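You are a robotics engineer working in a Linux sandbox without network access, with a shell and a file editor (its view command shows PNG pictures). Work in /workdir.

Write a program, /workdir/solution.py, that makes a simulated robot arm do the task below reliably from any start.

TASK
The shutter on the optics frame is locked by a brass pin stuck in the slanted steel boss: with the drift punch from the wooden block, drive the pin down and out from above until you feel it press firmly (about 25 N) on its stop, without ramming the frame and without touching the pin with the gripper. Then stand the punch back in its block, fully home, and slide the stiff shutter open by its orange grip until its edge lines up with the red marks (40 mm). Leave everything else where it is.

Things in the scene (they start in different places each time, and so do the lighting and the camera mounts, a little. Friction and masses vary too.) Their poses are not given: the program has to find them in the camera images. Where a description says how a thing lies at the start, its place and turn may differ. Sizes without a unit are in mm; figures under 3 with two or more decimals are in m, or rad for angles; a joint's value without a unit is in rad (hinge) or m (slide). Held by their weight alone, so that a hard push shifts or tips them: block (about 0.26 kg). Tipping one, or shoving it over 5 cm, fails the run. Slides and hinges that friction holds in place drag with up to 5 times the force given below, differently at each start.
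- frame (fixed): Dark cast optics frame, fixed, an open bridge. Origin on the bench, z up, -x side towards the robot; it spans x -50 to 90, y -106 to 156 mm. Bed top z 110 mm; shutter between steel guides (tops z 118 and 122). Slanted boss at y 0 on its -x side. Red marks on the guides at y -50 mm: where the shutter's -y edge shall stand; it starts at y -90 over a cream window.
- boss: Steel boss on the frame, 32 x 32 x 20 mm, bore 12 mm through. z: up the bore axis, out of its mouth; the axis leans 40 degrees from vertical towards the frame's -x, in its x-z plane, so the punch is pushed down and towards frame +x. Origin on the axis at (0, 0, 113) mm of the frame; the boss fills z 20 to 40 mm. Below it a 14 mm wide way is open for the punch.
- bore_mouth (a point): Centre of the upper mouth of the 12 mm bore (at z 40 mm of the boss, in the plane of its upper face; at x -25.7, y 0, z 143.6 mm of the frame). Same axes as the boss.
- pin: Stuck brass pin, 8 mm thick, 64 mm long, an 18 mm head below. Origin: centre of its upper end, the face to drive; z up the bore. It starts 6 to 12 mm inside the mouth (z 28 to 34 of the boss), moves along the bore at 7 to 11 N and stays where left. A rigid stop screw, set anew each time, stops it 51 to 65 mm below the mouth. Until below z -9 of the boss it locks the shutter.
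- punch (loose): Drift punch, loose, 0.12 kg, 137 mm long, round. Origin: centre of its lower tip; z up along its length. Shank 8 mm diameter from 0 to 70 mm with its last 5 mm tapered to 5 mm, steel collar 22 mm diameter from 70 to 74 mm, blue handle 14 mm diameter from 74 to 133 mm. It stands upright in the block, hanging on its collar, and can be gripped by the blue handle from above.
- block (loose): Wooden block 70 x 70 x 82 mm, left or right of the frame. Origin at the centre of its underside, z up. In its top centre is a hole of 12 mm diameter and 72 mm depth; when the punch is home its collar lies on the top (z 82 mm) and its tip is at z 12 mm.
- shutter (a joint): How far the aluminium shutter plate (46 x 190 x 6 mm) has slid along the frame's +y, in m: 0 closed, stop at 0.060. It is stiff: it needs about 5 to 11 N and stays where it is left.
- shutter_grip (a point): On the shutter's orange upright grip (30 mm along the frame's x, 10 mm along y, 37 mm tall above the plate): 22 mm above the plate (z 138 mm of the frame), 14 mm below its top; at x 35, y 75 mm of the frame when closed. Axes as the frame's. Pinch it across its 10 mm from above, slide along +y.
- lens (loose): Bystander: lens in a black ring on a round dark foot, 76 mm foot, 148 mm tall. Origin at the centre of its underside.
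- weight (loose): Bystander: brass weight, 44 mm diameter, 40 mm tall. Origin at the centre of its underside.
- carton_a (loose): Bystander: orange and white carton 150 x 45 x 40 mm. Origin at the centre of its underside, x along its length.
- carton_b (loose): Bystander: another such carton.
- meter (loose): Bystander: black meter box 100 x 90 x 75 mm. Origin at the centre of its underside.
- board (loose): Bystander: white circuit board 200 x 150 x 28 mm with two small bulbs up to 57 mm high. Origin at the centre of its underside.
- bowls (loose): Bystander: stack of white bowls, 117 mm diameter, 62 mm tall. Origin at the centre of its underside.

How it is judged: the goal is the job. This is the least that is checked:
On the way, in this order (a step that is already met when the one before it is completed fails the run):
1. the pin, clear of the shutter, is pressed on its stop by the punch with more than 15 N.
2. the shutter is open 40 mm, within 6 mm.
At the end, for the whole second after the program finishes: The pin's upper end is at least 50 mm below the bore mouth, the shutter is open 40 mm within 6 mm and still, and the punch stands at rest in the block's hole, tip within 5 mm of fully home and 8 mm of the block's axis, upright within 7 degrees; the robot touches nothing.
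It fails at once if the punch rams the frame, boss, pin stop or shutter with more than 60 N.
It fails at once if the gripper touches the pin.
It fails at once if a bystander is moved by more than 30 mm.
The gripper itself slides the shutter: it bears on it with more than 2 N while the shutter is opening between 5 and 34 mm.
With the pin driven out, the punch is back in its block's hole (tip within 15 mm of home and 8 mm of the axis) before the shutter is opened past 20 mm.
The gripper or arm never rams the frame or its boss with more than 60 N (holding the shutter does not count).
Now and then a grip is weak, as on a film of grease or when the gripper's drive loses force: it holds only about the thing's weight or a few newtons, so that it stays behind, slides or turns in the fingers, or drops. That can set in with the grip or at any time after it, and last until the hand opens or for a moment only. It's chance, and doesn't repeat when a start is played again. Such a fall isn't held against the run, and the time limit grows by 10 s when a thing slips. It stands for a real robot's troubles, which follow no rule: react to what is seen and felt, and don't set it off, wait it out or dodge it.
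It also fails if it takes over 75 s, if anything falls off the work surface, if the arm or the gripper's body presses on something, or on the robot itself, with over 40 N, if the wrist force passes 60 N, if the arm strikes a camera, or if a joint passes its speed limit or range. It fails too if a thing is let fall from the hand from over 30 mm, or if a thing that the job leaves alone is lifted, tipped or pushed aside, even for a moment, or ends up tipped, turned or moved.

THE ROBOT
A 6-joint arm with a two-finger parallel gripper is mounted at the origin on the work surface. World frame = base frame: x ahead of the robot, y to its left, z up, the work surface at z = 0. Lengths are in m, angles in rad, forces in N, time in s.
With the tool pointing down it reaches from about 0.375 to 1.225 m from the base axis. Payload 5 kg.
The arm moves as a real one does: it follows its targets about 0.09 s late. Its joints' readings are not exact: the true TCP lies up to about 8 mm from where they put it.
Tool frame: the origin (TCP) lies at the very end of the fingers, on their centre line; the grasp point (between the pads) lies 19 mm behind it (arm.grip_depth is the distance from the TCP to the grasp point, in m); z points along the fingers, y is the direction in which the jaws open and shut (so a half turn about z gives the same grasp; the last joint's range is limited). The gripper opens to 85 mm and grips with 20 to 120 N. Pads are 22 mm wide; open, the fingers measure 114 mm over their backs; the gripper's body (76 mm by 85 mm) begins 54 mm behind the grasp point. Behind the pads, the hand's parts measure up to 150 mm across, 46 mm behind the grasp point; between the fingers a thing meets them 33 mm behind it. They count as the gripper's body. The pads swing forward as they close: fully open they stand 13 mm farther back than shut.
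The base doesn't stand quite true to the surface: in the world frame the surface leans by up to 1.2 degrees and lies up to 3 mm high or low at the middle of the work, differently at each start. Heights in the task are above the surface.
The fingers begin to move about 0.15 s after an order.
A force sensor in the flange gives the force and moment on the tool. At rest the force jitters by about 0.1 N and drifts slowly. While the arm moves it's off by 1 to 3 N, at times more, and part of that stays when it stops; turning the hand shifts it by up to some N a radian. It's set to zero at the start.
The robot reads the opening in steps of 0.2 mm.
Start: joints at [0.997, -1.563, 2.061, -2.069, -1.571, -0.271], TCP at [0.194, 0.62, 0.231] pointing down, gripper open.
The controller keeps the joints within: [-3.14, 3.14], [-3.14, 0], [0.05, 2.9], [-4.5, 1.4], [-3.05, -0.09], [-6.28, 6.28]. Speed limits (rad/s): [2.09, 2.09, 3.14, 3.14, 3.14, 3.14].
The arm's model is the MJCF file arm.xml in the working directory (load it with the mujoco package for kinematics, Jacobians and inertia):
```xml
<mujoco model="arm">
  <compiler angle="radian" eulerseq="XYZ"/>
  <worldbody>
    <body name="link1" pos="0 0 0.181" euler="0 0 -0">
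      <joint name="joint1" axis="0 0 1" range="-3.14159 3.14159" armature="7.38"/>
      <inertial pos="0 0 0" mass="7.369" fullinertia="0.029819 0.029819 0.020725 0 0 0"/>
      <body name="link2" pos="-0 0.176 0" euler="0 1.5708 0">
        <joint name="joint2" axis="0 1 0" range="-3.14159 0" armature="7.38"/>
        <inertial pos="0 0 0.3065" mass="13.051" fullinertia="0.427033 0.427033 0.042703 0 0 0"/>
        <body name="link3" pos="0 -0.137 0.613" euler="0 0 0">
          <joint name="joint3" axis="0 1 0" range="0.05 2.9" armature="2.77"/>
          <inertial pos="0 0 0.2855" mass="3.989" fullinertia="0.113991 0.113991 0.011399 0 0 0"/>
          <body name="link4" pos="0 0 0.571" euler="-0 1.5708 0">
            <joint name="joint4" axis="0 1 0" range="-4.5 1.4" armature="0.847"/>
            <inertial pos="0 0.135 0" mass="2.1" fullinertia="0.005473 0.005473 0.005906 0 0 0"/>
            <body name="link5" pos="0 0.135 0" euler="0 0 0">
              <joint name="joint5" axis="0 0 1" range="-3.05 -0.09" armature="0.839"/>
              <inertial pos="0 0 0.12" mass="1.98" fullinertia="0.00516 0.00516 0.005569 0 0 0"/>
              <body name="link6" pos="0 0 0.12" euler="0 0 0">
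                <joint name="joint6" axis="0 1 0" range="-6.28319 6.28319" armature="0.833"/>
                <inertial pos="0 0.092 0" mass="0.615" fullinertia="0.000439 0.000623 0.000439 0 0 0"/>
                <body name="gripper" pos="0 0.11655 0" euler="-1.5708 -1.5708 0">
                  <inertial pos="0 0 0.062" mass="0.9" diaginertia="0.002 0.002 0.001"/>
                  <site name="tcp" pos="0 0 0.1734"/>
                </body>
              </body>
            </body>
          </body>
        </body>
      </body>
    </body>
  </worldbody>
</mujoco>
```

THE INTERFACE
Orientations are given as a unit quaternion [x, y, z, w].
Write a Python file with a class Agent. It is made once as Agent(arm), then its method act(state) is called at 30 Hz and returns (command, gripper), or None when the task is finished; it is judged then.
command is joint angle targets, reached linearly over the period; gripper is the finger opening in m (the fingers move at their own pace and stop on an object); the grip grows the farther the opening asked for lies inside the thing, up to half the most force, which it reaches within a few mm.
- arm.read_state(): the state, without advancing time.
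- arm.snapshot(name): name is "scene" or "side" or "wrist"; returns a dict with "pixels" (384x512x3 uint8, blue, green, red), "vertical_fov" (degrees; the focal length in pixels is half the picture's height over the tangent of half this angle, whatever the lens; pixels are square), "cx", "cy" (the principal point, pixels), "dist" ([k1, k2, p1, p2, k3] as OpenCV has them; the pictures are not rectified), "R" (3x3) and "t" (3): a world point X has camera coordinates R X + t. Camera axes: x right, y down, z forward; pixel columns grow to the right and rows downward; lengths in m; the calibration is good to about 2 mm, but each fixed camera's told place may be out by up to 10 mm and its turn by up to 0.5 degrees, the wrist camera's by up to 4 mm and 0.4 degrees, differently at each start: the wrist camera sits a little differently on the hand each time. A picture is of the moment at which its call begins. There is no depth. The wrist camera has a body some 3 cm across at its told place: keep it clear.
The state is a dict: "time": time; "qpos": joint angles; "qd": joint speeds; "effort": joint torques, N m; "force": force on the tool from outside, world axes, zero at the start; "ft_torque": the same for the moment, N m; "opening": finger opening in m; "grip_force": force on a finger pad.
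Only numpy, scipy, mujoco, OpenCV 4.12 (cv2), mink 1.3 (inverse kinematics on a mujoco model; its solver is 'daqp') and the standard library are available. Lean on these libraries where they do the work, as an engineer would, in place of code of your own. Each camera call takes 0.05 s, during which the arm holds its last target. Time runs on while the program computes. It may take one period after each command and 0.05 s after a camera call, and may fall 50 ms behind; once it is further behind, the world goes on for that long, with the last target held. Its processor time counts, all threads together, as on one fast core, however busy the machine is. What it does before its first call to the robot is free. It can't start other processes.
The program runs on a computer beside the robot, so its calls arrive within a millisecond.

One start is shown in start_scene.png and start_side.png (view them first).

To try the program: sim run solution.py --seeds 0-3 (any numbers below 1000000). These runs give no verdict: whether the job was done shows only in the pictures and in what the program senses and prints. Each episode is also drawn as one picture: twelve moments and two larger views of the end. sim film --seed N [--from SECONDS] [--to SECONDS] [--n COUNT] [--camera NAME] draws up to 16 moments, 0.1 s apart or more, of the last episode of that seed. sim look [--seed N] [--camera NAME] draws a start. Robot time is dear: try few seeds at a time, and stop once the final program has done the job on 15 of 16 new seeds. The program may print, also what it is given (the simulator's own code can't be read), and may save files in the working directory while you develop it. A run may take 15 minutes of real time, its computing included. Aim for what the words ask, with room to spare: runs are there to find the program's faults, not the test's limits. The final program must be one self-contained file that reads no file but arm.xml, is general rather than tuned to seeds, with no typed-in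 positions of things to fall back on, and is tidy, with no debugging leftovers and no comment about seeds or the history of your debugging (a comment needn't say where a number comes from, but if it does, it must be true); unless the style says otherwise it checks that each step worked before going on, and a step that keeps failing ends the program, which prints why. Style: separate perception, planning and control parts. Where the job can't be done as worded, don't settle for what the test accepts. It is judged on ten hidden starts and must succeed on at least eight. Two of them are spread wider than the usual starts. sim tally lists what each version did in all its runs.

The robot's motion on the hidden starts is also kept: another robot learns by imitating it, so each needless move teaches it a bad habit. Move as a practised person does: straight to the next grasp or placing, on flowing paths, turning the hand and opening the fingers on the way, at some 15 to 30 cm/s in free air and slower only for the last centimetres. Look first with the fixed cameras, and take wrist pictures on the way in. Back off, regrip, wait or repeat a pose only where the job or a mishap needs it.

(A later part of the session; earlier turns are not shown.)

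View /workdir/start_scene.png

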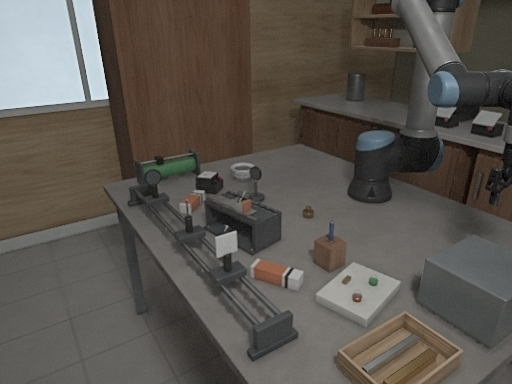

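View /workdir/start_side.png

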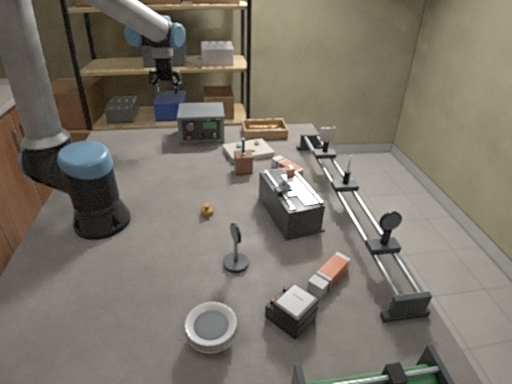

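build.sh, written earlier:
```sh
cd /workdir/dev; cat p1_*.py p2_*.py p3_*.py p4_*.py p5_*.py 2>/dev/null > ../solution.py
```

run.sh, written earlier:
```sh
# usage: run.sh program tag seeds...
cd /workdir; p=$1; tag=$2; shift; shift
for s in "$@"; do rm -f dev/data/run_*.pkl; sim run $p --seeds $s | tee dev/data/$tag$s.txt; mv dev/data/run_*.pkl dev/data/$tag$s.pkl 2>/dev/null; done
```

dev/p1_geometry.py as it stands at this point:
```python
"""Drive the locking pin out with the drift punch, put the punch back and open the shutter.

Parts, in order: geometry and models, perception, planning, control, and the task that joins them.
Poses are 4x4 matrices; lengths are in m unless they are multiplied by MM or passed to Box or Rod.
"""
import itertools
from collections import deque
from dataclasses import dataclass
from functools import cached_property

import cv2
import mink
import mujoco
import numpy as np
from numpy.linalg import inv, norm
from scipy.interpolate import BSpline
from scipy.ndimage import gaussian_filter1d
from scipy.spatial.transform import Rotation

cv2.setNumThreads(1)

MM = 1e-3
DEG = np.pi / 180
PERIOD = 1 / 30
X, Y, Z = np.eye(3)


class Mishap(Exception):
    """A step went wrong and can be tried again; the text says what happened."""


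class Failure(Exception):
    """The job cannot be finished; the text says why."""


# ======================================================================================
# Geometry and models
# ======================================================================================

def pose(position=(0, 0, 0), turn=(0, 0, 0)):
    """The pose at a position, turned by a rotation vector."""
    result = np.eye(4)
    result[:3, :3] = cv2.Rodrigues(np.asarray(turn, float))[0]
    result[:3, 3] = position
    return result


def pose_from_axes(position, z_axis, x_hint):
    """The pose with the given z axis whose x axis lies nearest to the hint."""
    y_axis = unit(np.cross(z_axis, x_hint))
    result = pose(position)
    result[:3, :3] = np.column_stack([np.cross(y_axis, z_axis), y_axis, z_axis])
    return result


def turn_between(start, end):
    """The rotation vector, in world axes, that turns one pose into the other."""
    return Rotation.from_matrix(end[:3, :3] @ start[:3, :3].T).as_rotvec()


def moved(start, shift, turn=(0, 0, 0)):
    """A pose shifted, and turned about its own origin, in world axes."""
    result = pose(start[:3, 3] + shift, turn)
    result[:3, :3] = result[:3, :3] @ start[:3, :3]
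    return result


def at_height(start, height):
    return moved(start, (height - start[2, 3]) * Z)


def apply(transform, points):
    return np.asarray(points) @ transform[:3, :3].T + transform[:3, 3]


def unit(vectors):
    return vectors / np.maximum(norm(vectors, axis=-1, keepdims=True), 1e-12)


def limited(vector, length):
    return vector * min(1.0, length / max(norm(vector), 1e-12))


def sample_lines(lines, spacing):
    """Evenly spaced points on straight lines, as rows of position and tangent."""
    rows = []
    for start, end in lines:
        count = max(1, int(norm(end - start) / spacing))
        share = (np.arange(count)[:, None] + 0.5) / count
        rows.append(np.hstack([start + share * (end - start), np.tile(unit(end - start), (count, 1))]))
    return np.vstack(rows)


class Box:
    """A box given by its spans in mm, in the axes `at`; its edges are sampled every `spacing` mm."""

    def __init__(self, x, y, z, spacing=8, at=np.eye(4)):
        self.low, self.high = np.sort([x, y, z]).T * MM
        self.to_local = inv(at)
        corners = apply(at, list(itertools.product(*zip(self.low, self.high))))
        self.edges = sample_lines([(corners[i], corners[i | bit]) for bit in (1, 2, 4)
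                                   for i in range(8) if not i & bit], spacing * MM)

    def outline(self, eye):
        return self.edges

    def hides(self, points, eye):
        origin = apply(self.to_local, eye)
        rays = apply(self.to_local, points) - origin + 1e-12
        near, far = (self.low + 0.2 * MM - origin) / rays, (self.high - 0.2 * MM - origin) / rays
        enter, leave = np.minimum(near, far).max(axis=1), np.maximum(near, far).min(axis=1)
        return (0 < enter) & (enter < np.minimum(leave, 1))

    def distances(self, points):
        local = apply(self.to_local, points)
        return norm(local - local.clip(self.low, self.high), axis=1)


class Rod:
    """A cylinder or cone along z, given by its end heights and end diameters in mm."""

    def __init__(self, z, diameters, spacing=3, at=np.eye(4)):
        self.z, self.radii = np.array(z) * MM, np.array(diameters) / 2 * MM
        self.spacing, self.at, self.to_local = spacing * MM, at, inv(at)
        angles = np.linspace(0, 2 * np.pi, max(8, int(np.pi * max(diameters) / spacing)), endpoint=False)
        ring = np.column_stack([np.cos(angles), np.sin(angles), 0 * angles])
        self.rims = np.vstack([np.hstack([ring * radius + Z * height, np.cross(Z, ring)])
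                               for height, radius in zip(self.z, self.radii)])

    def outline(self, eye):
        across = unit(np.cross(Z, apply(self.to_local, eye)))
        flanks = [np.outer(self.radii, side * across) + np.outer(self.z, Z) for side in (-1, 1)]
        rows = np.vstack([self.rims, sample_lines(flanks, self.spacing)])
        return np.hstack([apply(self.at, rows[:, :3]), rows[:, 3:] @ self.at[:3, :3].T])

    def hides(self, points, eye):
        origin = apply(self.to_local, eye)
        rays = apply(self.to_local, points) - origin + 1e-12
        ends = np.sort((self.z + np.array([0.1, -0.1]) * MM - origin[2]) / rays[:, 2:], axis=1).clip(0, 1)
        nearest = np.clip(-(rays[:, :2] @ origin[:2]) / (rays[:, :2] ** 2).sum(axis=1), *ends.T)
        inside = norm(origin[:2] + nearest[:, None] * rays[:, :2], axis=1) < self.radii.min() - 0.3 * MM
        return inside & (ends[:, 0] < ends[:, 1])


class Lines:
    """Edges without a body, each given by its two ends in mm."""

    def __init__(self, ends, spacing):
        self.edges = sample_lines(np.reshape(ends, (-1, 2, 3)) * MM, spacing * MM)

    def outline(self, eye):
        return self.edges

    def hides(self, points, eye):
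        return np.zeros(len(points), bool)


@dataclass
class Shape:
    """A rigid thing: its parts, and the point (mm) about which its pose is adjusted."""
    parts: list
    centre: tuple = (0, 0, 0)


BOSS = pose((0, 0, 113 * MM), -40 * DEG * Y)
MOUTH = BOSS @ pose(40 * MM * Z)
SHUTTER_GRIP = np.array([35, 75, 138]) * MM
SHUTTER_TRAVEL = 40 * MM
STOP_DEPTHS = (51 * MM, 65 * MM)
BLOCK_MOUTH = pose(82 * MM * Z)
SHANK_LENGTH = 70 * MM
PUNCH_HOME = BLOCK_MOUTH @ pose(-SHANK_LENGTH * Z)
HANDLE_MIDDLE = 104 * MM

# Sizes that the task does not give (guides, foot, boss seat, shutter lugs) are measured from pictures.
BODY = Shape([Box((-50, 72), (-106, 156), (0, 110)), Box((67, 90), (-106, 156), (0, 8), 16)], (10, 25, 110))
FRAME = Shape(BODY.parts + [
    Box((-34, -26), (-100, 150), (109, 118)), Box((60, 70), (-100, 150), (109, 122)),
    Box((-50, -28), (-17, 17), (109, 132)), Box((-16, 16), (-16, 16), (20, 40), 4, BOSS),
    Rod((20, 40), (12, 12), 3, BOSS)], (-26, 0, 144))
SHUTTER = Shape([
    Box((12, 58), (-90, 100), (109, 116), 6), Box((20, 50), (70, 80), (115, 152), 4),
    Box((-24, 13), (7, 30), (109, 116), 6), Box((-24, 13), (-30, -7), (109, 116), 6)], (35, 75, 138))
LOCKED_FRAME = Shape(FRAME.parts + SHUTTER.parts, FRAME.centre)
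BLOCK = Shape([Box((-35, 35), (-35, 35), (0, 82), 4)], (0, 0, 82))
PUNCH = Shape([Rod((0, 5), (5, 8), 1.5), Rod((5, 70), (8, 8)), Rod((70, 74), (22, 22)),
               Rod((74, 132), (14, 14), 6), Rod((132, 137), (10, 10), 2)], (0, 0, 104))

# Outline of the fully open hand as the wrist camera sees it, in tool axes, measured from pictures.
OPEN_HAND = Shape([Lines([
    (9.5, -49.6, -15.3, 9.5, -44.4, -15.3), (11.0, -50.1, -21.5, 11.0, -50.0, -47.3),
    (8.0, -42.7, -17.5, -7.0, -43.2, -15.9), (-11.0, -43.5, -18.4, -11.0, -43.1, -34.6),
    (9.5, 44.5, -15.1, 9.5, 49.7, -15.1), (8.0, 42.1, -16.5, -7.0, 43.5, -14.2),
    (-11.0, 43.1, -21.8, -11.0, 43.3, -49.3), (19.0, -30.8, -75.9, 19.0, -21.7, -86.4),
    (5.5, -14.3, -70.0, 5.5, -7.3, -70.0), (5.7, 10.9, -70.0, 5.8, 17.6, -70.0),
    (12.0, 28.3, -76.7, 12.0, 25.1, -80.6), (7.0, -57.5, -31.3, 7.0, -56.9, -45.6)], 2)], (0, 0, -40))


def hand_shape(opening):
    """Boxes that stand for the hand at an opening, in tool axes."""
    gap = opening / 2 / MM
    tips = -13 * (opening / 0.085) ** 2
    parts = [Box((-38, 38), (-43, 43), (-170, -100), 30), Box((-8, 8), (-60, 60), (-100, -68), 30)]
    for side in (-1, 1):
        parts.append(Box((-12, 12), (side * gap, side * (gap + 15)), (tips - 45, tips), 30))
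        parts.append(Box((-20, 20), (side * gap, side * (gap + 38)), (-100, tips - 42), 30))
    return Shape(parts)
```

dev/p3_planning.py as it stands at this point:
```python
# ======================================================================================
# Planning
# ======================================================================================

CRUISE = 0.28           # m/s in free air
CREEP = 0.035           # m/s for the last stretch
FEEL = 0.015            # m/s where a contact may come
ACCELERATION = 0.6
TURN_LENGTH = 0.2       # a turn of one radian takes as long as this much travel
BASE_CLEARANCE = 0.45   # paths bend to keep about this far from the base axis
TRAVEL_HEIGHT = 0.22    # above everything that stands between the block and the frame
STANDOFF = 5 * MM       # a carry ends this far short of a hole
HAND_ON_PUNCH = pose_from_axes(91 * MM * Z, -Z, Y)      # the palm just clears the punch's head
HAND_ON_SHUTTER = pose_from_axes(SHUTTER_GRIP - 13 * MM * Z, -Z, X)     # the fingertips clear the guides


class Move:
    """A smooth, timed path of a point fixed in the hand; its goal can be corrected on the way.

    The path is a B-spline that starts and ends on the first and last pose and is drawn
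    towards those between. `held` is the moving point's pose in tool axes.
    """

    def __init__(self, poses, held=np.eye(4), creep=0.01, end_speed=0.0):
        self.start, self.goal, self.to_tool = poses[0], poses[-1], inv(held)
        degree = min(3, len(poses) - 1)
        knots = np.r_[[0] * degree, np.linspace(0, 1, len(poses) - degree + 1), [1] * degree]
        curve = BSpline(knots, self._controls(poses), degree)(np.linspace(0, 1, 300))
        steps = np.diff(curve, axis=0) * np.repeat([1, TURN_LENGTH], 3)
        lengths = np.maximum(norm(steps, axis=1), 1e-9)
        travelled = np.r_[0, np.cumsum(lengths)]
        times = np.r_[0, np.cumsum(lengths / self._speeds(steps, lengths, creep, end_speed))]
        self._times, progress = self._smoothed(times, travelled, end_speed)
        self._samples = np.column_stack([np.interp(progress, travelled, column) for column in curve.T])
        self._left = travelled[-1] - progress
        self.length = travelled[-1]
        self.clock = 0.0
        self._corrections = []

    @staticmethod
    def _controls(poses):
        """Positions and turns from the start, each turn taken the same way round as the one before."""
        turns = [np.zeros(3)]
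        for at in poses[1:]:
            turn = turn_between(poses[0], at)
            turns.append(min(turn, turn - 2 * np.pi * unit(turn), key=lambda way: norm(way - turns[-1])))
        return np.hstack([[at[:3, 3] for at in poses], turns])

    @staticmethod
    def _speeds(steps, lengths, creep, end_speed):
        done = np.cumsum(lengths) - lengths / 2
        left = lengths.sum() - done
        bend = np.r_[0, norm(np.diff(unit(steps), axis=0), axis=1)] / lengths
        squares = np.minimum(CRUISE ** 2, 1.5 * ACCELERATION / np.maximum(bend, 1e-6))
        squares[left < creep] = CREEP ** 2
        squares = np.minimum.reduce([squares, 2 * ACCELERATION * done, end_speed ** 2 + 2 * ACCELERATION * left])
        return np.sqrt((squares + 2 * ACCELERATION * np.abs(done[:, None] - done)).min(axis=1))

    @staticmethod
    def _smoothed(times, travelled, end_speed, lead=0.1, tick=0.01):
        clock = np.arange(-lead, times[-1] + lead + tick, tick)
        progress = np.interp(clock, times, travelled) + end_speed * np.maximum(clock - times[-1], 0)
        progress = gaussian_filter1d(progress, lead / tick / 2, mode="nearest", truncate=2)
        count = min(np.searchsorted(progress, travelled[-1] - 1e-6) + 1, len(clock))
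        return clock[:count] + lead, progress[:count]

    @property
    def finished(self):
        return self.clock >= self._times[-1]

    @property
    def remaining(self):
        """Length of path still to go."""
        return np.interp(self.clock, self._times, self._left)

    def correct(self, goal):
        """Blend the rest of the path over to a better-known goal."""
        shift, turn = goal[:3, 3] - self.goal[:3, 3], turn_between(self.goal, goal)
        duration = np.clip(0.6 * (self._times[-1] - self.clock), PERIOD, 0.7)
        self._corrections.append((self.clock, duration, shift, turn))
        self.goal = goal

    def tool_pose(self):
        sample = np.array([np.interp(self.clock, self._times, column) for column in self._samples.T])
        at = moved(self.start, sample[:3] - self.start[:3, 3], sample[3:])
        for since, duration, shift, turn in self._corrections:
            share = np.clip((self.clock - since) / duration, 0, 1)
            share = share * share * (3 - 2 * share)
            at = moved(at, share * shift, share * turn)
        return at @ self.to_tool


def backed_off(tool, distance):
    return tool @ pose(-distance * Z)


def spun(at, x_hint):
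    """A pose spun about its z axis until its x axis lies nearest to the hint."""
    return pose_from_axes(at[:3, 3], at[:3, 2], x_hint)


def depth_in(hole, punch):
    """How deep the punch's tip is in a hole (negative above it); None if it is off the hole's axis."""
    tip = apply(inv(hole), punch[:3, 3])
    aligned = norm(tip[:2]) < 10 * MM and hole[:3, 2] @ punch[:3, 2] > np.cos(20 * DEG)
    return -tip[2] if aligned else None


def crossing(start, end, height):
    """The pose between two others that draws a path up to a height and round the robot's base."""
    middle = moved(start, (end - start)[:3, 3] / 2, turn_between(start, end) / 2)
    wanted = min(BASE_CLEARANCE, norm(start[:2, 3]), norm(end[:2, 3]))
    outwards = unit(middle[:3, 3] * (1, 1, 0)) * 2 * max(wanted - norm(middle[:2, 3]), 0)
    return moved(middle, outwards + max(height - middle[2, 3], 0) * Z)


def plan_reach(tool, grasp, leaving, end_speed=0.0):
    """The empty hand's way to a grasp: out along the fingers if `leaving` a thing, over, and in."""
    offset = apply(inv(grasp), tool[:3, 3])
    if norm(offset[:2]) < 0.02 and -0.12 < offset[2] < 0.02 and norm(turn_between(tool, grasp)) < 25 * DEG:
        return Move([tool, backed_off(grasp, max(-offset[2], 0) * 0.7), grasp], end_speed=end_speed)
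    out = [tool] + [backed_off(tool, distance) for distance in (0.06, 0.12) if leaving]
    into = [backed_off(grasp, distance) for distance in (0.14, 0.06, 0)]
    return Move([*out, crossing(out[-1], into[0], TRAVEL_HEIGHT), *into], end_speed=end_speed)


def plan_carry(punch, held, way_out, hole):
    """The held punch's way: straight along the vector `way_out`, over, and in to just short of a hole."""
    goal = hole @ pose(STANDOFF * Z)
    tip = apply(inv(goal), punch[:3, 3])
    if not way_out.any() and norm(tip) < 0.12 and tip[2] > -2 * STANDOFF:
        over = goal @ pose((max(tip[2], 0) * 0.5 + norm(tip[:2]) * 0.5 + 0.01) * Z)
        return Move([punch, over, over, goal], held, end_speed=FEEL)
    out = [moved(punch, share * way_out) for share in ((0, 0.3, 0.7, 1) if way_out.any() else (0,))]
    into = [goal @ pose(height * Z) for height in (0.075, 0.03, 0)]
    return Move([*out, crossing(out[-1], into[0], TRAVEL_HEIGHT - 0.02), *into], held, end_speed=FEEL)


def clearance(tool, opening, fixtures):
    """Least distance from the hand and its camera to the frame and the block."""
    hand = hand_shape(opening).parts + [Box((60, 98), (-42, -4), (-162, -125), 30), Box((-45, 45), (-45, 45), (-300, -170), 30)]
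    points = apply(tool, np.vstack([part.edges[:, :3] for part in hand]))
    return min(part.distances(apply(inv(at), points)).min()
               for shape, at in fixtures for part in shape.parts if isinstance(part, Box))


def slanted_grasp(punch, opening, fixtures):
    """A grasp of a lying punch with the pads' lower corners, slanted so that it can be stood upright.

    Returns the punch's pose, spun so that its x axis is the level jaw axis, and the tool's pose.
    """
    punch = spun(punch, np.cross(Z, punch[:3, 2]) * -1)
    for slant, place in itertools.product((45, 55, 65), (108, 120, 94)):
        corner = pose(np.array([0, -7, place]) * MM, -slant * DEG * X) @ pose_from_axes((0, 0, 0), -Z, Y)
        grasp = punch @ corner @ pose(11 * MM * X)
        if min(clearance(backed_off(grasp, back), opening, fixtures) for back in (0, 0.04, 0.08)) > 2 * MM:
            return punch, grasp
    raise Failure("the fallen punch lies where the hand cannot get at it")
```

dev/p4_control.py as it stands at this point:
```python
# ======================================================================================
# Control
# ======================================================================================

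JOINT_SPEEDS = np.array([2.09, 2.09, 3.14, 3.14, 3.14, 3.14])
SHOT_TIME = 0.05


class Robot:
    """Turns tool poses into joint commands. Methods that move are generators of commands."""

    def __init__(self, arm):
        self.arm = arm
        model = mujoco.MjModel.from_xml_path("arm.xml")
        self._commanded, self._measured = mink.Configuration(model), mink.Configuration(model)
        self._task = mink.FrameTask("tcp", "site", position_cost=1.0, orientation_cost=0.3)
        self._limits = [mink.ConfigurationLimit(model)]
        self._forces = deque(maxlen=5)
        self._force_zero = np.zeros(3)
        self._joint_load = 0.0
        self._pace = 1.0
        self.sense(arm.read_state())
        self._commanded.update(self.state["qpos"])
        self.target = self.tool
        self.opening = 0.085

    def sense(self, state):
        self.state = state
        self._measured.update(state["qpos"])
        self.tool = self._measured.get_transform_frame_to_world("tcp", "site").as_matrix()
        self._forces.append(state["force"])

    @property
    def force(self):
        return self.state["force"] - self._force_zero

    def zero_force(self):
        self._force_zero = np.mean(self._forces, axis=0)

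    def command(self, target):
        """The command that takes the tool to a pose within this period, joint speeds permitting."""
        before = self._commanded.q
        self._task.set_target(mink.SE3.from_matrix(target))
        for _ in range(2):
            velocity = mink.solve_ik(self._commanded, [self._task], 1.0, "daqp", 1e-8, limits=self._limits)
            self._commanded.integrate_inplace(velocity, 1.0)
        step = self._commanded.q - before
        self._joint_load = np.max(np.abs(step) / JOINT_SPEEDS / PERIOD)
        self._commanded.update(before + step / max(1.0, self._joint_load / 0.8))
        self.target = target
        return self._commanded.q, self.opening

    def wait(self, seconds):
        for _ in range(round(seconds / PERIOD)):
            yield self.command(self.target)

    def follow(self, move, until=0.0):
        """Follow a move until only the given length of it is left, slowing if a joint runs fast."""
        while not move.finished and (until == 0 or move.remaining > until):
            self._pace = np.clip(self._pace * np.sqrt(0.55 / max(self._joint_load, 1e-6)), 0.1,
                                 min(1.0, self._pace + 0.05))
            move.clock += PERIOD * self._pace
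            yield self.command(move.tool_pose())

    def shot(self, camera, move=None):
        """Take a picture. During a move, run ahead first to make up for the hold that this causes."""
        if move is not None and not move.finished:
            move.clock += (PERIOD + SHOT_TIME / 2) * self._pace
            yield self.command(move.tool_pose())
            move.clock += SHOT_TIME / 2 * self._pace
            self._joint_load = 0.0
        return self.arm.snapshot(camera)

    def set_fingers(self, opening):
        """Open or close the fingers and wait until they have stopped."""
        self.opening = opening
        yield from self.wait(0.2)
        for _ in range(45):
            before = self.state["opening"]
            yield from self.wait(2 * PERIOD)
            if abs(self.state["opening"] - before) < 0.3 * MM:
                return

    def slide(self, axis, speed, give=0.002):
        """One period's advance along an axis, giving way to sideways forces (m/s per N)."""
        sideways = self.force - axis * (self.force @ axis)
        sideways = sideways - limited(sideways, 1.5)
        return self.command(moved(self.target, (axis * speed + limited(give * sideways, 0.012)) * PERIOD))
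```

```bash
cd /workdir/dev; sed -i 's/np.cross(Z, punch\[:3, 2\]) \* -1/np.cross(Z, punch[:3, 2])/; s/for back in (0, 0.04, 0.08)) > 2 \* MM/for back in (0, 0.04, 0.08)) > 0/' p3_planning.py
python - <<'E'
s=open('p1_geometry.py').read()
i=s.index('def hand_shape');s=s[:i]+s[i:].replace(', 30)',')').replace('def hand_shape','@lru_cache\ndef hand_shape')
s=s.replace('import cached_property','import cached_property, lru_cache')
open('p1_geometry.py','w').write(s)
s=open('p3_planning.py').read().replace(', 30), Box((-45, 45), (-45, 45), (-300, -170), 30)]','), Box((-45, 45), (-45, 45), (-300, -170))]');open('p3_planning.py','w').write(s)
E
cat > p4_control.py <<'E'
# ======================================================================================
# Control
# ======================================================================================

JOINT_SPEEDS = np.array([2.09, 2.09, 3.14, 3.14, 3.14, 3.14])
SHOT_TIME = 0.05
TOUCH = 5.0             # N, clearly above the sensor's error in motion
BUMP = 15.0             # N, too much for a move in free air
MOST_FORCE = 52.0       # N, against friction
FIRM_PRESS = 25.0       # N, the least with which the punch presses the pin home
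STOP_LOAD = 18.0        # N, the least that is left for the stop after the pin's own drag


class Robot:
    """Turns tool poses into joint commands. Methods that move are generators of commands."""

    def __init__(self, arm):
        self.arm = arm
        model = mujoco.MjModel.from_xml_path("arm.xml")
        self._commanded, self._measured = mink.Configuration(model), mink.Configuration(model)
        self._task = mink.FrameTask("tcp", "site", position_cost=1.0, orientation_cost=0.3)
        self._limits = [mink.ConfigurationLimit(model)]
        self._forces = deque(maxlen=6)
        self._force_zero = np.zeros(3)
        self._joint_load = 0.0      # fastest joint's share of its speed limit
        self._pace = 1.0            # share of a move's planned speed
        self._grip_width = None     # opening at which the fingers closed on something
        self.sense(arm.read_state())
        self._commanded.update(self.state["qpos"])
        self.target = self.tool
        self.opening = 0.085

    def sense(self, state):
        self.state = state
        self._measured.update(state["qpos"])
        self.tool = self._measured.get_transform_frame_to_world("tcp", "site").as_matrix()
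        self._forces.append(state["force"])

    @property
    def force(self):
        return self.state["force"] - self._force_zero

    def zero_force(self):
        self._force_zero = np.mean(self._forces, axis=0)

    @property
    def lost_grip(self):
        return self._grip_width is not None and self.state["opening"] < self._grip_width - 3 * MM

    def command(self, target):
        """The command that takes the tool to a pose within this period, joint speeds permitting."""
        before = self._commanded.q
        self._task.set_target(mink.SE3.from_matrix(target))
        for _ in range(2):
            velocity = mink.solve_ik(self._commanded, [self._task], 1.0, "daqp", 1e-8, limits=self._limits)
            self._commanded.integrate_inplace(velocity, 1.0)
        step = self._commanded.q - before
        self._joint_load = np.max(np.abs(step) / JOINT_SPEEDS / PERIOD)
        self._commanded.update(before + step / max(1.0, self._joint_load / 0.8))
        self.target = target
        return self._commanded.q, self.opening

    def wait(self, seconds):
        for _ in range(round(seconds / PERIOD)):
            yield self.command(self.target)

    # ---- free motion

    def _advance(self, move, seconds):
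        move.clock += seconds * self._pace
        return self.command(move.tool_pose())

    def follow(self, move, until=0.0):
        """Follow a move until only the given length of it is left, slowing if a joint runs fast."""
        allowed = np.inf
        while not move.finished and (until == 0 or move.remaining > until):
            load = norm(self.force)
            if load > allowed:
                yield from self._back_away(move)
                raise Mishap("the hand bumped into something")
            if self.lost_grip:
                yield from self.brake(move)
                raise Mishap("the fingers closed on nothing")
            allowed = max(BUMP, min(allowed, load + TOUCH))
            if load < 1.5 * TOUCH:
                self._force_zero = self._force_zero + 0.1 * self.force
            self._pace = np.clip(self._pace * np.sqrt(0.55 / max(self._joint_load, 1e-6)),
                                 0.1, min(1.0, self._pace + 0.05))
            yield self._advance(move, PERIOD)

    def brake(self, move):
        for share in (0.8, 0.6, 0.4, 0.2, 0, 0):
            yield self._advance(move, share * PERIOD)

    def _back_away(self, move):
        for seconds in (-6 * PERIOD, -PERIOD, -PERIOD / 2):
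            yield self._advance(move, seconds)
        yield from self.wait(0.2)

    def shot(self, camera, move=None):
        """Take a picture. During a move, run ahead first to make up for the hold that this causes."""
        if move is not None and not move.finished:
            yield self._advance(move, PERIOD + SHOT_TIME / 2)
            move.clock += SHOT_TIME / 2 * self._pace
            self._joint_load /= 1.75
        return self.arm.snapshot(camera)

    # ---- fingers

    def close_on(self, width):
        """Close the fingers on a thing of known width; returns whether it is between them."""
        self.opening = 0.0
        for _ in range(30):
            before = self.state["opening"]
            yield from self.wait(PERIOD)
            if self.state["opening"] < width + 4 * MM and before - self.state["opening"] < 0.3 * MM:
                break
        caught = abs(self.state["opening"] - width) < 4 * MM
        self._grip_width = min(self.state["opening"], width - MM) if caught else None
        return caught

    def open_to(self, opening):
        """Let go, and wait until the fingers are well on their way."""
        self.opening, self._grip_width = opening, None
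        for _ in range(30):
            if self.state["opening"] > min(opening - 2 * MM, 0.022):
                return
            yield from self.wait(PERIOD)

    # ---- motion in contact

    def slide(self, axis, speed):
        """One period's advance along an axis, giving way to sideways forces."""
        if self.lost_grip:
            raise Mishap("the fingers closed on nothing")
        sideways = self.force - axis * (self.force @ axis)
        give = limited(0.002 * (sideways - limited(sideways, 2.0)), 0.012)
        return self.command(moved(self.target, (axis * speed + give) * PERIOD))

    def ease_off(self, axis, distance):
        """Take the target back to a distance behind where the tool is."""
        ahead = (self.target - self.tool)[:3, 3] @ axis
        yield self.command(moved(self.target, -axis * (ahead + distance)))

    def feel_along(self, axis, distance, speed=lambda left: FEEL):
        """Advance until something is touched; returns how much of the distance is left then, or 0."""
        end = self.tool[:3, 3] @ axis + distance
        pace = FEEL
        while (left := end - self.tool[:3, 3] @ axis) > 0:
            if -self.force @ axis > TOUCH:
                yield from self.ease_off(axis, 0.2 * MM)
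                return left
            pace = min(speed(left), pace + 0.3 * PERIOD)
            yield self.slide(axis, pace)
        return 0.0

    def drive(self, axis, free_run, longest):
        """Push against friction, briskly over `free_run`, then on to a stop with a firm force.

        Ends when nothing moves any more; returns the force then and the drag just before.
        """
        start = self.tool[:3, 3] @ axis
        track = []
        pace = FEEL
        while True:
            run, load = self.tool[:3, 3] @ axis - start, -self.force @ axis
            track.append((run, load))
            runs, loads = np.array(track).T
            behind = loads[(runs < run - 1.5 * MM) & (runs > run - 6 * MM)]
            drag = np.median(behind) if len(behind) else 0.0
            if run > longest or (len(runs) > 12 and run - runs[-12] < 0.2 * MM):
                return loads[-4:].mean(), drag
            if run < free_run:
                pace = min(0.03, pace + 0.1 * PERIOD, 0.007 + 4 * (free_run - run), 0.0007 * (MOST_FORCE - load))
            else:
                pace = min(0.008, 0.0004 * (np.clip(drag + STOP_LOAD, FIRM_PRESS, MOST_FORCE) - load))
            yield self.slide(axis, pace)

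    def drag_to(self, axis, end, until=0.0):
        """Pull a stiff slide to a point; returns False if it sticks or forces the fingers apart."""
        stuck = 0
        while abs(left := (end - self.target[:3, 3]) @ axis) > max(until, 0.1 * MM):
            if stuck > 20 or self.state["opening"] > self._grip_width + 6 * MM:
                return False
            self._drag_pace = min(0.05, self._drag_pace + 0.12 * PERIOD, np.sqrt(0.2 * abs(left)), abs(left) / PERIOD,
                                  0.0015 * (MOST_FORCE + 3 - norm(self.force)))
            stuck = stuck + 1 if self._drag_pace < 0.001 else 0
            yield self.slide(axis * np.sign(left), self._drag_pace)
        return True


E
sed -i 's/^        self._grip_width = None     # opening.*/        self._drag_pace = 0.0\n&/; s/^        self.opening = 0.0$/        self.opening = self._drag_pace = 0.0/' p4_control.py
cat > p5_task.py <<'E'
# ======================================================================================
# Task
# ======================================================================================

APPROACH_OPENING = 0.04
NARROW_OPENING = 0.028
MOST_MISHAPS = 8
# Where to aim, in mm across the hole, each time the punch has landed beside it.
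AIM_OFFSETS = [(0, 0), (0, 0), (0, 3), (0, -3), (3, 0), (-3, 0)]


class Agent:
    """Chooses the next step from what has been achieved, and checks each step before going on."""

    def __init__(self, arm):
        self.robot = Robot(arm)
        self.world = None
        self.pin_driven = False
        self.shutter_open = False
        self.punch_place = "block"      # or "bore", "bench", "hand", "unknown"
        self.grip_suspect = False       # the punch has slipped since the fingers closed
        self.leaving = False            # the open fingers are still round something
        self._script = self._job()

    def act(self, state):
        self.robot.sense(state)
        return next(self._script, None)

    def _say(self, text):
        print(f"{self.robot.state['time']:5.1f} s  {text}")

    def _job(self):
        try:
            self.world = World(self.robot.tool, self._still_shots("wrist", "scene", "side"))
            mishaps = 0
            while not self.shutter_open:
                try:
                    yield from self._next_step()
                except Mishap as mishap:
                    mishaps += 1
                    if mishaps > MOST_MISHAPS:
                        raise Failure(f"too many mishaps, the last: {mishap}") from mishap
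                    self._say(f"Mishap: {mishap}.")
                    if self.punch_place == "hand" and self.robot.lost_grip:
                        self._let_go("unknown")
            self._say("Done.")
        except Failure as failure:
            self._say(f"Giving up: {failure}.")

    def _next_step(self):
        if self.punch_place == "unknown":
            return self._find_punch()
        if self.punch_place == "block" and self.pin_driven:
            return self._open_shutter()
        if self.punch_place != "hand":
            return self._pick_punch()
        return self._drive_pin() if self._bore_is_next() else self._stand_punch()

    def _bore_is_next(self):
        """A punch held badly goes to a hole to be gripped anew: the nearer one if it only slipped."""
        world = self.world
        if -world.held[2, 2] < np.cos(20 * DEG):
            return False
        if self.grip_suspect:
            tip = (self.robot.tool @ world.held)[:3, 3]
            return norm(tip - world.bore[:3, 3]) < norm(tip - world.socket[:3, 3])
        return not self.pin_driven

    # ---- looking

    def _still_shots(self, *cameras):
        return {camera: self.robot.arm.snapshot(camera) for camera in cameras}

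    def _look(self, move=None, left=0.0):
        """A wrist view, taken when the given length of a move is left."""
        if move is not None:
            yield from self.robot.follow(move, left)
        shot = yield from self.robot.shot("wrist", move)
        return self.world.wrist_view(shot, self.robot.state["opening"])

    def _check_hold(self, view, move):
        if self.world.see_held_punch(view):
            self.grip_suspect = True
            yield from self.robot.brake(move)
            raise Mishap("the punch slipped in the fingers")

    # ---- the punch

    def _let_go(self, place):
        self.world.punch, self.world.held = self.robot.tool @ self.world.held, None
        self.punch_place, self.grip_suspect, self.leaving = place, False, True

    def _pick_punch(self):
        robot, world = self.robot, self.world
        lying = self.punch_place == "bench"
        robot.opening = NARROW_OPENING if lying else APPROACH_OPENING

        def grasp():
            if lying:
                world.punch, tool = slanted_grasp(world.punch, robot.opening, world.fixtures)
                return moved(tool, 4 * MM * Z)
            world.punch = spun(world.punch, (world.bore if self.punch_place == "bore" else world.frame)[:3, 0])
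            return world.punch @ HAND_ON_PUNCH

        move = plan_reach(robot.target, grasp(), self.leaving)
        self.leaving = False
        if move.length > 0.1:
            for left in (0.13, 0.06):
                view = yield from self._look(move, left)
                if self.punch_place == "block":
                    seen = world.see_block(view)
                    world.punch = world.block @ PUNCH_HOME
                else:
                    seen = world.see_punch(view, world.punch)
                move.correct(grasp())
            if not seen:
                yield from robot.brake(move)
                self.punch_place = "unknown"
                raise Mishap("the punch is not seen where it was expected")
        yield from robot.follow(move)
        if lying:
            robot.zero_force()
            if (yield from robot.feel_along(-Z, 6 * MM, lambda left: FEEL / 2)):
                yield from robot.ease_off(-Z, 1.5 * MM)
        self.leaving = True
        if not (yield from robot.close_on(14 * MM)):
            self.punch_place = "unknown"
            raise Mishap("the fingers missed the punch")
        held = inv(robot.tool) @ world.punch
        along = unit(held[:3, 2] * (1, 0, 1))       # the pads centre the punch and line it up
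        world.held = pose_from_axes(apply(held, HANDLE_MIDDLE * Z) * (1, 0, 1) - HANDLE_MIDDLE * along, along, Y)
        self.punch_place = "hand"
        self._say("Punch gripped.")

    def _way_out(self, goal):
        """The straight stretch that frees the punch from where it is, on its way to another hole."""
        world = self.world
        punch = self.robot.target @ world.held
        for hole, extra in ((world.socket, 0.08), (world.bore, 0.07)):
            depth = depth_in(hole, punch)
            if depth is not None and depth > -0.03:
                return hole[:3, 2] * (depth + extra) * (norm((hole - goal)[:3, 3]) > 0.05)
        return Z * 0.15 * (punch[2, 3] < 0.14 and norm((punch - goal)[:2, 3]) > 0.05)

    def _put_tip_in(self, hole, see_hole):
        """Carry the punch to a hole (a function giving its latest pose) and get the tip inside."""
        robot, world = self.robot, self.world
        depth = depth_in(hole(), robot.tool @ world.held)
        if depth is not None and depth > 4 * MM:
            return
        for offset in AIM_OFFSETS:
            aim = pose(np.r_[offset, 0] * MM)
            way_out = self._way_out(hole())
            move = plan_carry(robot.target @ world.held, world.held, way_out, hole() @ aim)
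            if way_out.any():
                yield from self._check_hold((yield from self._look(move, move.length - norm(way_out) + 0.075)), move)
            for left in (0.11, 0.035) if move.length > 0.11 else (0.012,):
                view = yield from self._look(move, left)
                yield from self._check_hold(view, move)
                seen = see_hole(view)
                move.correct(hole() @ aim @ pose(STANDOFF * Z) @ inv(world.held) @ inv(move.to_tool))
            if not seen:
                yield from robot.brake(move)
                raise Mishap("the hole is not seen where it was expected")
            yield from robot.follow(move)
            robot.zero_force()
            axis = -hole()[:3, 2]
            height = apply(inv(hole()), (robot.tool @ world.held)[:3, 3])[2]
            if not (yield from robot.feel_along(axis, height + 3.5 * MM)):
                return
            self._say("The tip landed beside the hole.")
        raise Failure("the punch does not find its way into the hole")

    def _depth(self, hole):
        return -apply(inv(hole), (self.robot.tool @ self.world.held)[:3, 3])[2]

    def _drive_pin(self):
        robot, world = self.robot, self.world
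        yield from self._put_tip_in(lambda: world.bore, world.see_frame)
        axis = -world.bore[:3, 2]
        headroom = apply(inv(world.bore), robot.tool[:3, 3])[2] - 0.012
        load, drag = yield from robot.drive(axis, STOP_DEPTHS[0] - 4 * MM - self._depth(world.bore), headroom)
        self.grip_suspect |= world.see_held_punch((yield from self._look()))
        depth = self._depth(world.bore)
        self._say(f"Pin {depth / MM:.1f} mm deep, pressed with {load:.1f} N after a drag of {drag:.1f} N.")
        if depth < STOP_DEPTHS[0] - 3 * MM or load < min(drag + STOP_LOAD, MOST_FORCE) - 3:
            yield from robot.follow(Move([robot.target, moved(robot.target, -axis * (depth + 0.02))], creep=0))
            raise Mishap("the pin is not on its stop")
        self.pin_driven = True
        if self.grip_suspect:
            self._say("The punch has slipped; gripping it anew in the bore.")
            yield from robot.ease_off(axis, 1.2 * MM)
            self._let_go("bore")
            yield from robot.open_to(NARROW_OPENING)

    def _stand_punch(self):
        robot, world = self.robot, self.world
        slanted = -world.held[2, 2] < np.cos(20 * DEG)
        jaws = robot.target[:3, 1] if slanted else world.frame[:3, 0]
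        yield from self._put_tip_in(lambda: spun(world.socket, jaws), world.see_block)
        axis, overrun = -world.socket[:3, 2], 12 * MM
        yield from robot.feel_along(axis, SHANK_LENGTH + overrun - self._depth(world.socket),
                                    lambda left: np.clip(5 * (left - overrun - 2 * MM), 0.01, 0.07))
        depth = self._depth(world.socket)
        if depth < SHANK_LENGTH - 4 * MM:
            yield from robot.follow(Move([robot.target, moved(robot.target, -axis * (depth + 0.02))], creep=0))
            raise Mishap("the punch jams in the block")
        self._say(f"Punch {depth / MM:.1f} mm deep in its block.")
        self._let_go("block")
        world.punch = world.block @ PUNCH_HOME
        yield from robot.open_to(APPROACH_OPENING)

    def _find_punch(self):
        """Look for a lost punch: in the two holes first, then on the bench."""
        robot, world = self.robot, self.world
        yield from robot.open_to(APPROACH_OPENING)
        for spot in range(4):
            view = yield from self._look()
            world.see_block(view) if not world.block_seen else None
            holes = [("block", world.block @ PUNCH_HOME)]
            holes += [("bore", world.bore @ pose(-depth * MM * Z)) for depth in range(64, 20, -8)]
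            for place, guess in holes:
                if world.see_punch(view, guess):
                    self.punch_place = place
                    self._say(f"The punch is in the {place}.")
                    return
            if spot > 0 and world.see_fallen_punch(view):
                self.punch_place = "bench"
                self._say("The punch lies on the bench.")
                return
            near = world.punch[:3, 3]
            if spot > 0:
                near = world.guess_fallen_punch(self._still_shots("scene", "side"), near)
            yield from robot.follow(plan_lookout(robot.target, near))
            self.leaving = False
        raise Failure("the punch is nowhere to be seen")

    # ---- the shutter

    def _open_shutter(self):
        robot, world = self.robot, self.world
        robot.opening = APPROACH_OPENING
        move = plan_reach(robot.target, world.shutter @ HAND_ON_SHUTTER, self.leaving)
        if move.length > 0.2:
            if self.leaving and not world.see_punch((yield from self._look(move, move.length - 0.05)), world.punch):
                yield from robot.brake(move)
                self.punch_place = "unknown"
                raise Mishap("the punch is not seen in its block")
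            self.leaving = False
            for left in (0.12, 0.055):
                view = yield from self._look(move, left)
                seen = world.see_frame(view) if abs(world.travel) < 2 * MM else world.see_shutter(view)
                move.correct(world.shutter @ HAND_ON_SHUTTER)
            if not seen:
                yield from robot.brake(move)
                raise Mishap("the shutter is not seen where it was expected")
        yield from robot.follow(move)
        robot.zero_force()
        if (yield from robot.close_on(10 * MM)):
            axis = world.frame[:3, 1]
            end = robot.target[:3, 3] + axis * (SHUTTER_TRAVEL - world.travel)
            if (yield from robot.drag_to(axis, end, until=0.012)):
                view = yield from self._look()
                if world.see_shutter(view):
                    end = view.tool[:3, 3] + axis * (SHUTTER_TRAVEL - world.travel)
                yield from robot.drag_to(axis, end)
                yield from robot.wait(0.1)
        world.travel = apply(inv(world.frame), robot.tool[:3, 3])[1] - SHUTTER_GRIP[1]
        yield from robot.open_to(max(APPROACH_OPENING, robot.state["opening"] + 0.01))
        yield from robot.follow(Move([robot.target, backed_off(robot.target, 0.06)], creep=0))
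        if not world.see_shutter((yield from self._look())):
            raise Mishap("the shutter is not seen after sliding it")
        self._say(f"Shutter open {world.travel / MM:.1f} mm.")
        if abs(world.travel - SHUTTER_TRAVEL) > 3 * MM:
            raise Mishap("the shutter's edge is not at the marks")
        self.shutter_open = True
E
cat >> p3_planning.py <<'E'
def plan_lookout(tool, place):
    """The empty hand's way up to where its camera looks straight down on a place."""
    reach = np.clip(norm(place[:2]), 0.4, 0.9)
    over = pose_from_axes(np.r_[unit(place[:2]) * reach, 0.28], -Z, tool[:3, 0])
    return Move([tool, backed_off(tool, 0.08), over], creep=0)


E
sh build.sh
cat >> logged.py <<'E'
_fit=solution.fit_pose
VERB=os.path.exists('/workdir/dev/verbose')
names={id(v):k for k,v in vars(solution).items() if isinstance(v,solution.Shape)}
def fit(view,shape,guess,*a,**k):
    r=_fit(view,shape,guess,*a,**k)
    if VERB:print('      fit',names[id(shape)],(np.linalg.inv(guess)@r[0])[:3,3].round(4)*1000,'q %.2f'%r[1])
    return r
solution.fit_pose=fit
E
touch verbose; sh run.sh dev/logged.py r 1 2
```

```text
seed 1: ran (12.04 s, 0.14 s of it while the program computed)
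  peaks (forces smoothed over 0.04 s; joint_speed as a share of its limit): {'wrist_N': 3.48, 'joint_speed': 0.31}
  printed:
          fit OPEN_HAND [ 0.4  0.  -0.3] q 0.89
          fit BLOCK [ 1.3 -0.5 -2.9] q 0.83
          fit BLOCK [1.1 1.3 2.6] q 0.81
      3.1 s  Punch gripped.
          fit PUNCH [ 0.  -0.6 -0.2] q 0.45
          fit PUNCH [ 0.1  0.6 -0.2] q 0.61
      4.0 s  Mishap: the punch slipped in the fingers.
          fit PUNCH [ 0.1 -0.8 -0. ] q 0.68
          fit PUNCH [0.1 0.9 0.7] q 0.57
      4.8 s  Mishap: the punch slipped in the fingers.
          fit PUNCH [ 0.1 -0.4  0.4] q 0.42
          fit PUNCH [ 0.4 -1.5  0.9] q 0.74
      5.6 s  Mishap: the punch slipped in the fingers.
          fit PUNCH [ 0.   0.1 -0.2] q 0.71
          fit PUNCH [-0.2  1.  -0. ] q 0.55
      6.4 s  Mishap: the punch slipped in the fingers.
          fit PUNCH [ 0.  -0.9  0.3] q 0.39
          fit PUNCH [ 0.4 -0.4 -0.1] q 0.70
      7.1 s  Mishap: the punch slipped in the fingers.
          fit PUNCH [ 0.1  0.2 -0.1] q 0.67
          fit PUNCH [-0.2  1.1 -0.4] q 0.52
      8.0 s  Mishap: the punch slipped in the fingers.
          fit PUNCH [ 0.1 -0.8  0.3] q 0.45
          fit PUNCH [0.4 0.1 1. ] q 0.73
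      8.8 s  Mishap: the punch slipped in the fingers.
          fit PUNCH [0.1 0.1 0. ] q 0.75
          fit PUNCH [ 0.  -0.9  1.1] q 0.54
      9.6 s  Mishap: the punch slipped in the fingers.
          fit PUNCH [-0.1 -0.4 -0. ] q 0.57
          fit PUNCH [ 0.1 -0.1  0. ] q 0.72
     10.7 s  Giving up: too many mishaps, the last: the punch slipped in the fingers.
seed 1 drawn, picture: /workdir/pics/film_21_1.png
1 run
seed 2: ran (24.75 s, 0.2 s of it while the program computed)
  peaks (forces smoothed over 0.04 s; joint_speed as a share of its limit): {'wrist_N': 32.48, 'joint_speed': 0.59}
  printed:
          fit OPEN_HAND [-0.1  0.3 -0.6] q 0.93
          fit BLOCK [0.1 2.6 7.2] q 0.72
          fit BLOCK [-0.9 -2.4 -5.6] q 0.76
      5.3 s  Punch gripped.
          fit PUNCH [ 0.1 -0.5 -0.2] q 0.66
          fit PUNCH [ 0.2 -0.9 -0.5] q 0.67
          fit PUNCH [ 0.2  0.4 -0. ] q 0.69
          fit PUNCH [ 0.3  0.5 -0.2] q 0.73
          fit LOCKED_FRAME [0.  2.3 4.2] q 0.82
          fit PUNCH [-0.1  0.1 -0.3] q 0.74
          fit PUNCH [-0.1 -0.  -0.8] q 0.72
          fit LOCKED_FRAME [-0.2 -0.1 -0.3] q 0.86
          fit PUNCH [0.1 0.4 0. ] q 0.69
          fit PUNCH [ 0.   1.5 -0. ] q 0.62
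     12.4 s  Pin 58.9 mm deep, pressed with 24.6 N after a drag of 8.5 N.
          fit PUNCH [-0.2 -0.5 -0.1] q 0.70
          fit PUNCH [ 0.2 -1.   0.7] q 0.74
          fit PUNCH [-0.1 -0.2 -0. ] q 0.83
          fit PUNCH [-0.1 -0.4 -0. ] q 0.84
          fit BLOCK [-0.5 -1.7 -3. ] q 0.78
          fit PUNCH [-0.  0. -0.] q 0.78
          fit PUNCH [ 0.   0.  -0.1] q 0.77
          fit BLOCK [ 0.4  0.4 -1.2] q 0.93
     17.0 s  Punch 66.8 mm deep in its block.
          fit PUNCH [ 3.1  3.2 -0.3] q 0.84
          fit LOCKED_FRAME [-0.9  0.3  1.3] q 0.70
          fit LOCKED_FRAME [-0.9 -0.1 -1.2] q 0.71
          fit FRAME [-0.6 -0.1  0.4] q 0.65
          fit SHUTTER [0.  0.4 0. ] q 0.78
          fit FRAME [ 0.2 -0.7  0.5] q 0.86
          fit SHUTTER [ 0.  0. -0.] q 0.78
     23.4 s  Shutter open 39.8 mm.
     23.4 s  Done.
seed 2 drawn, picture: /workdir/pics/film_22_2.png
1 run
```

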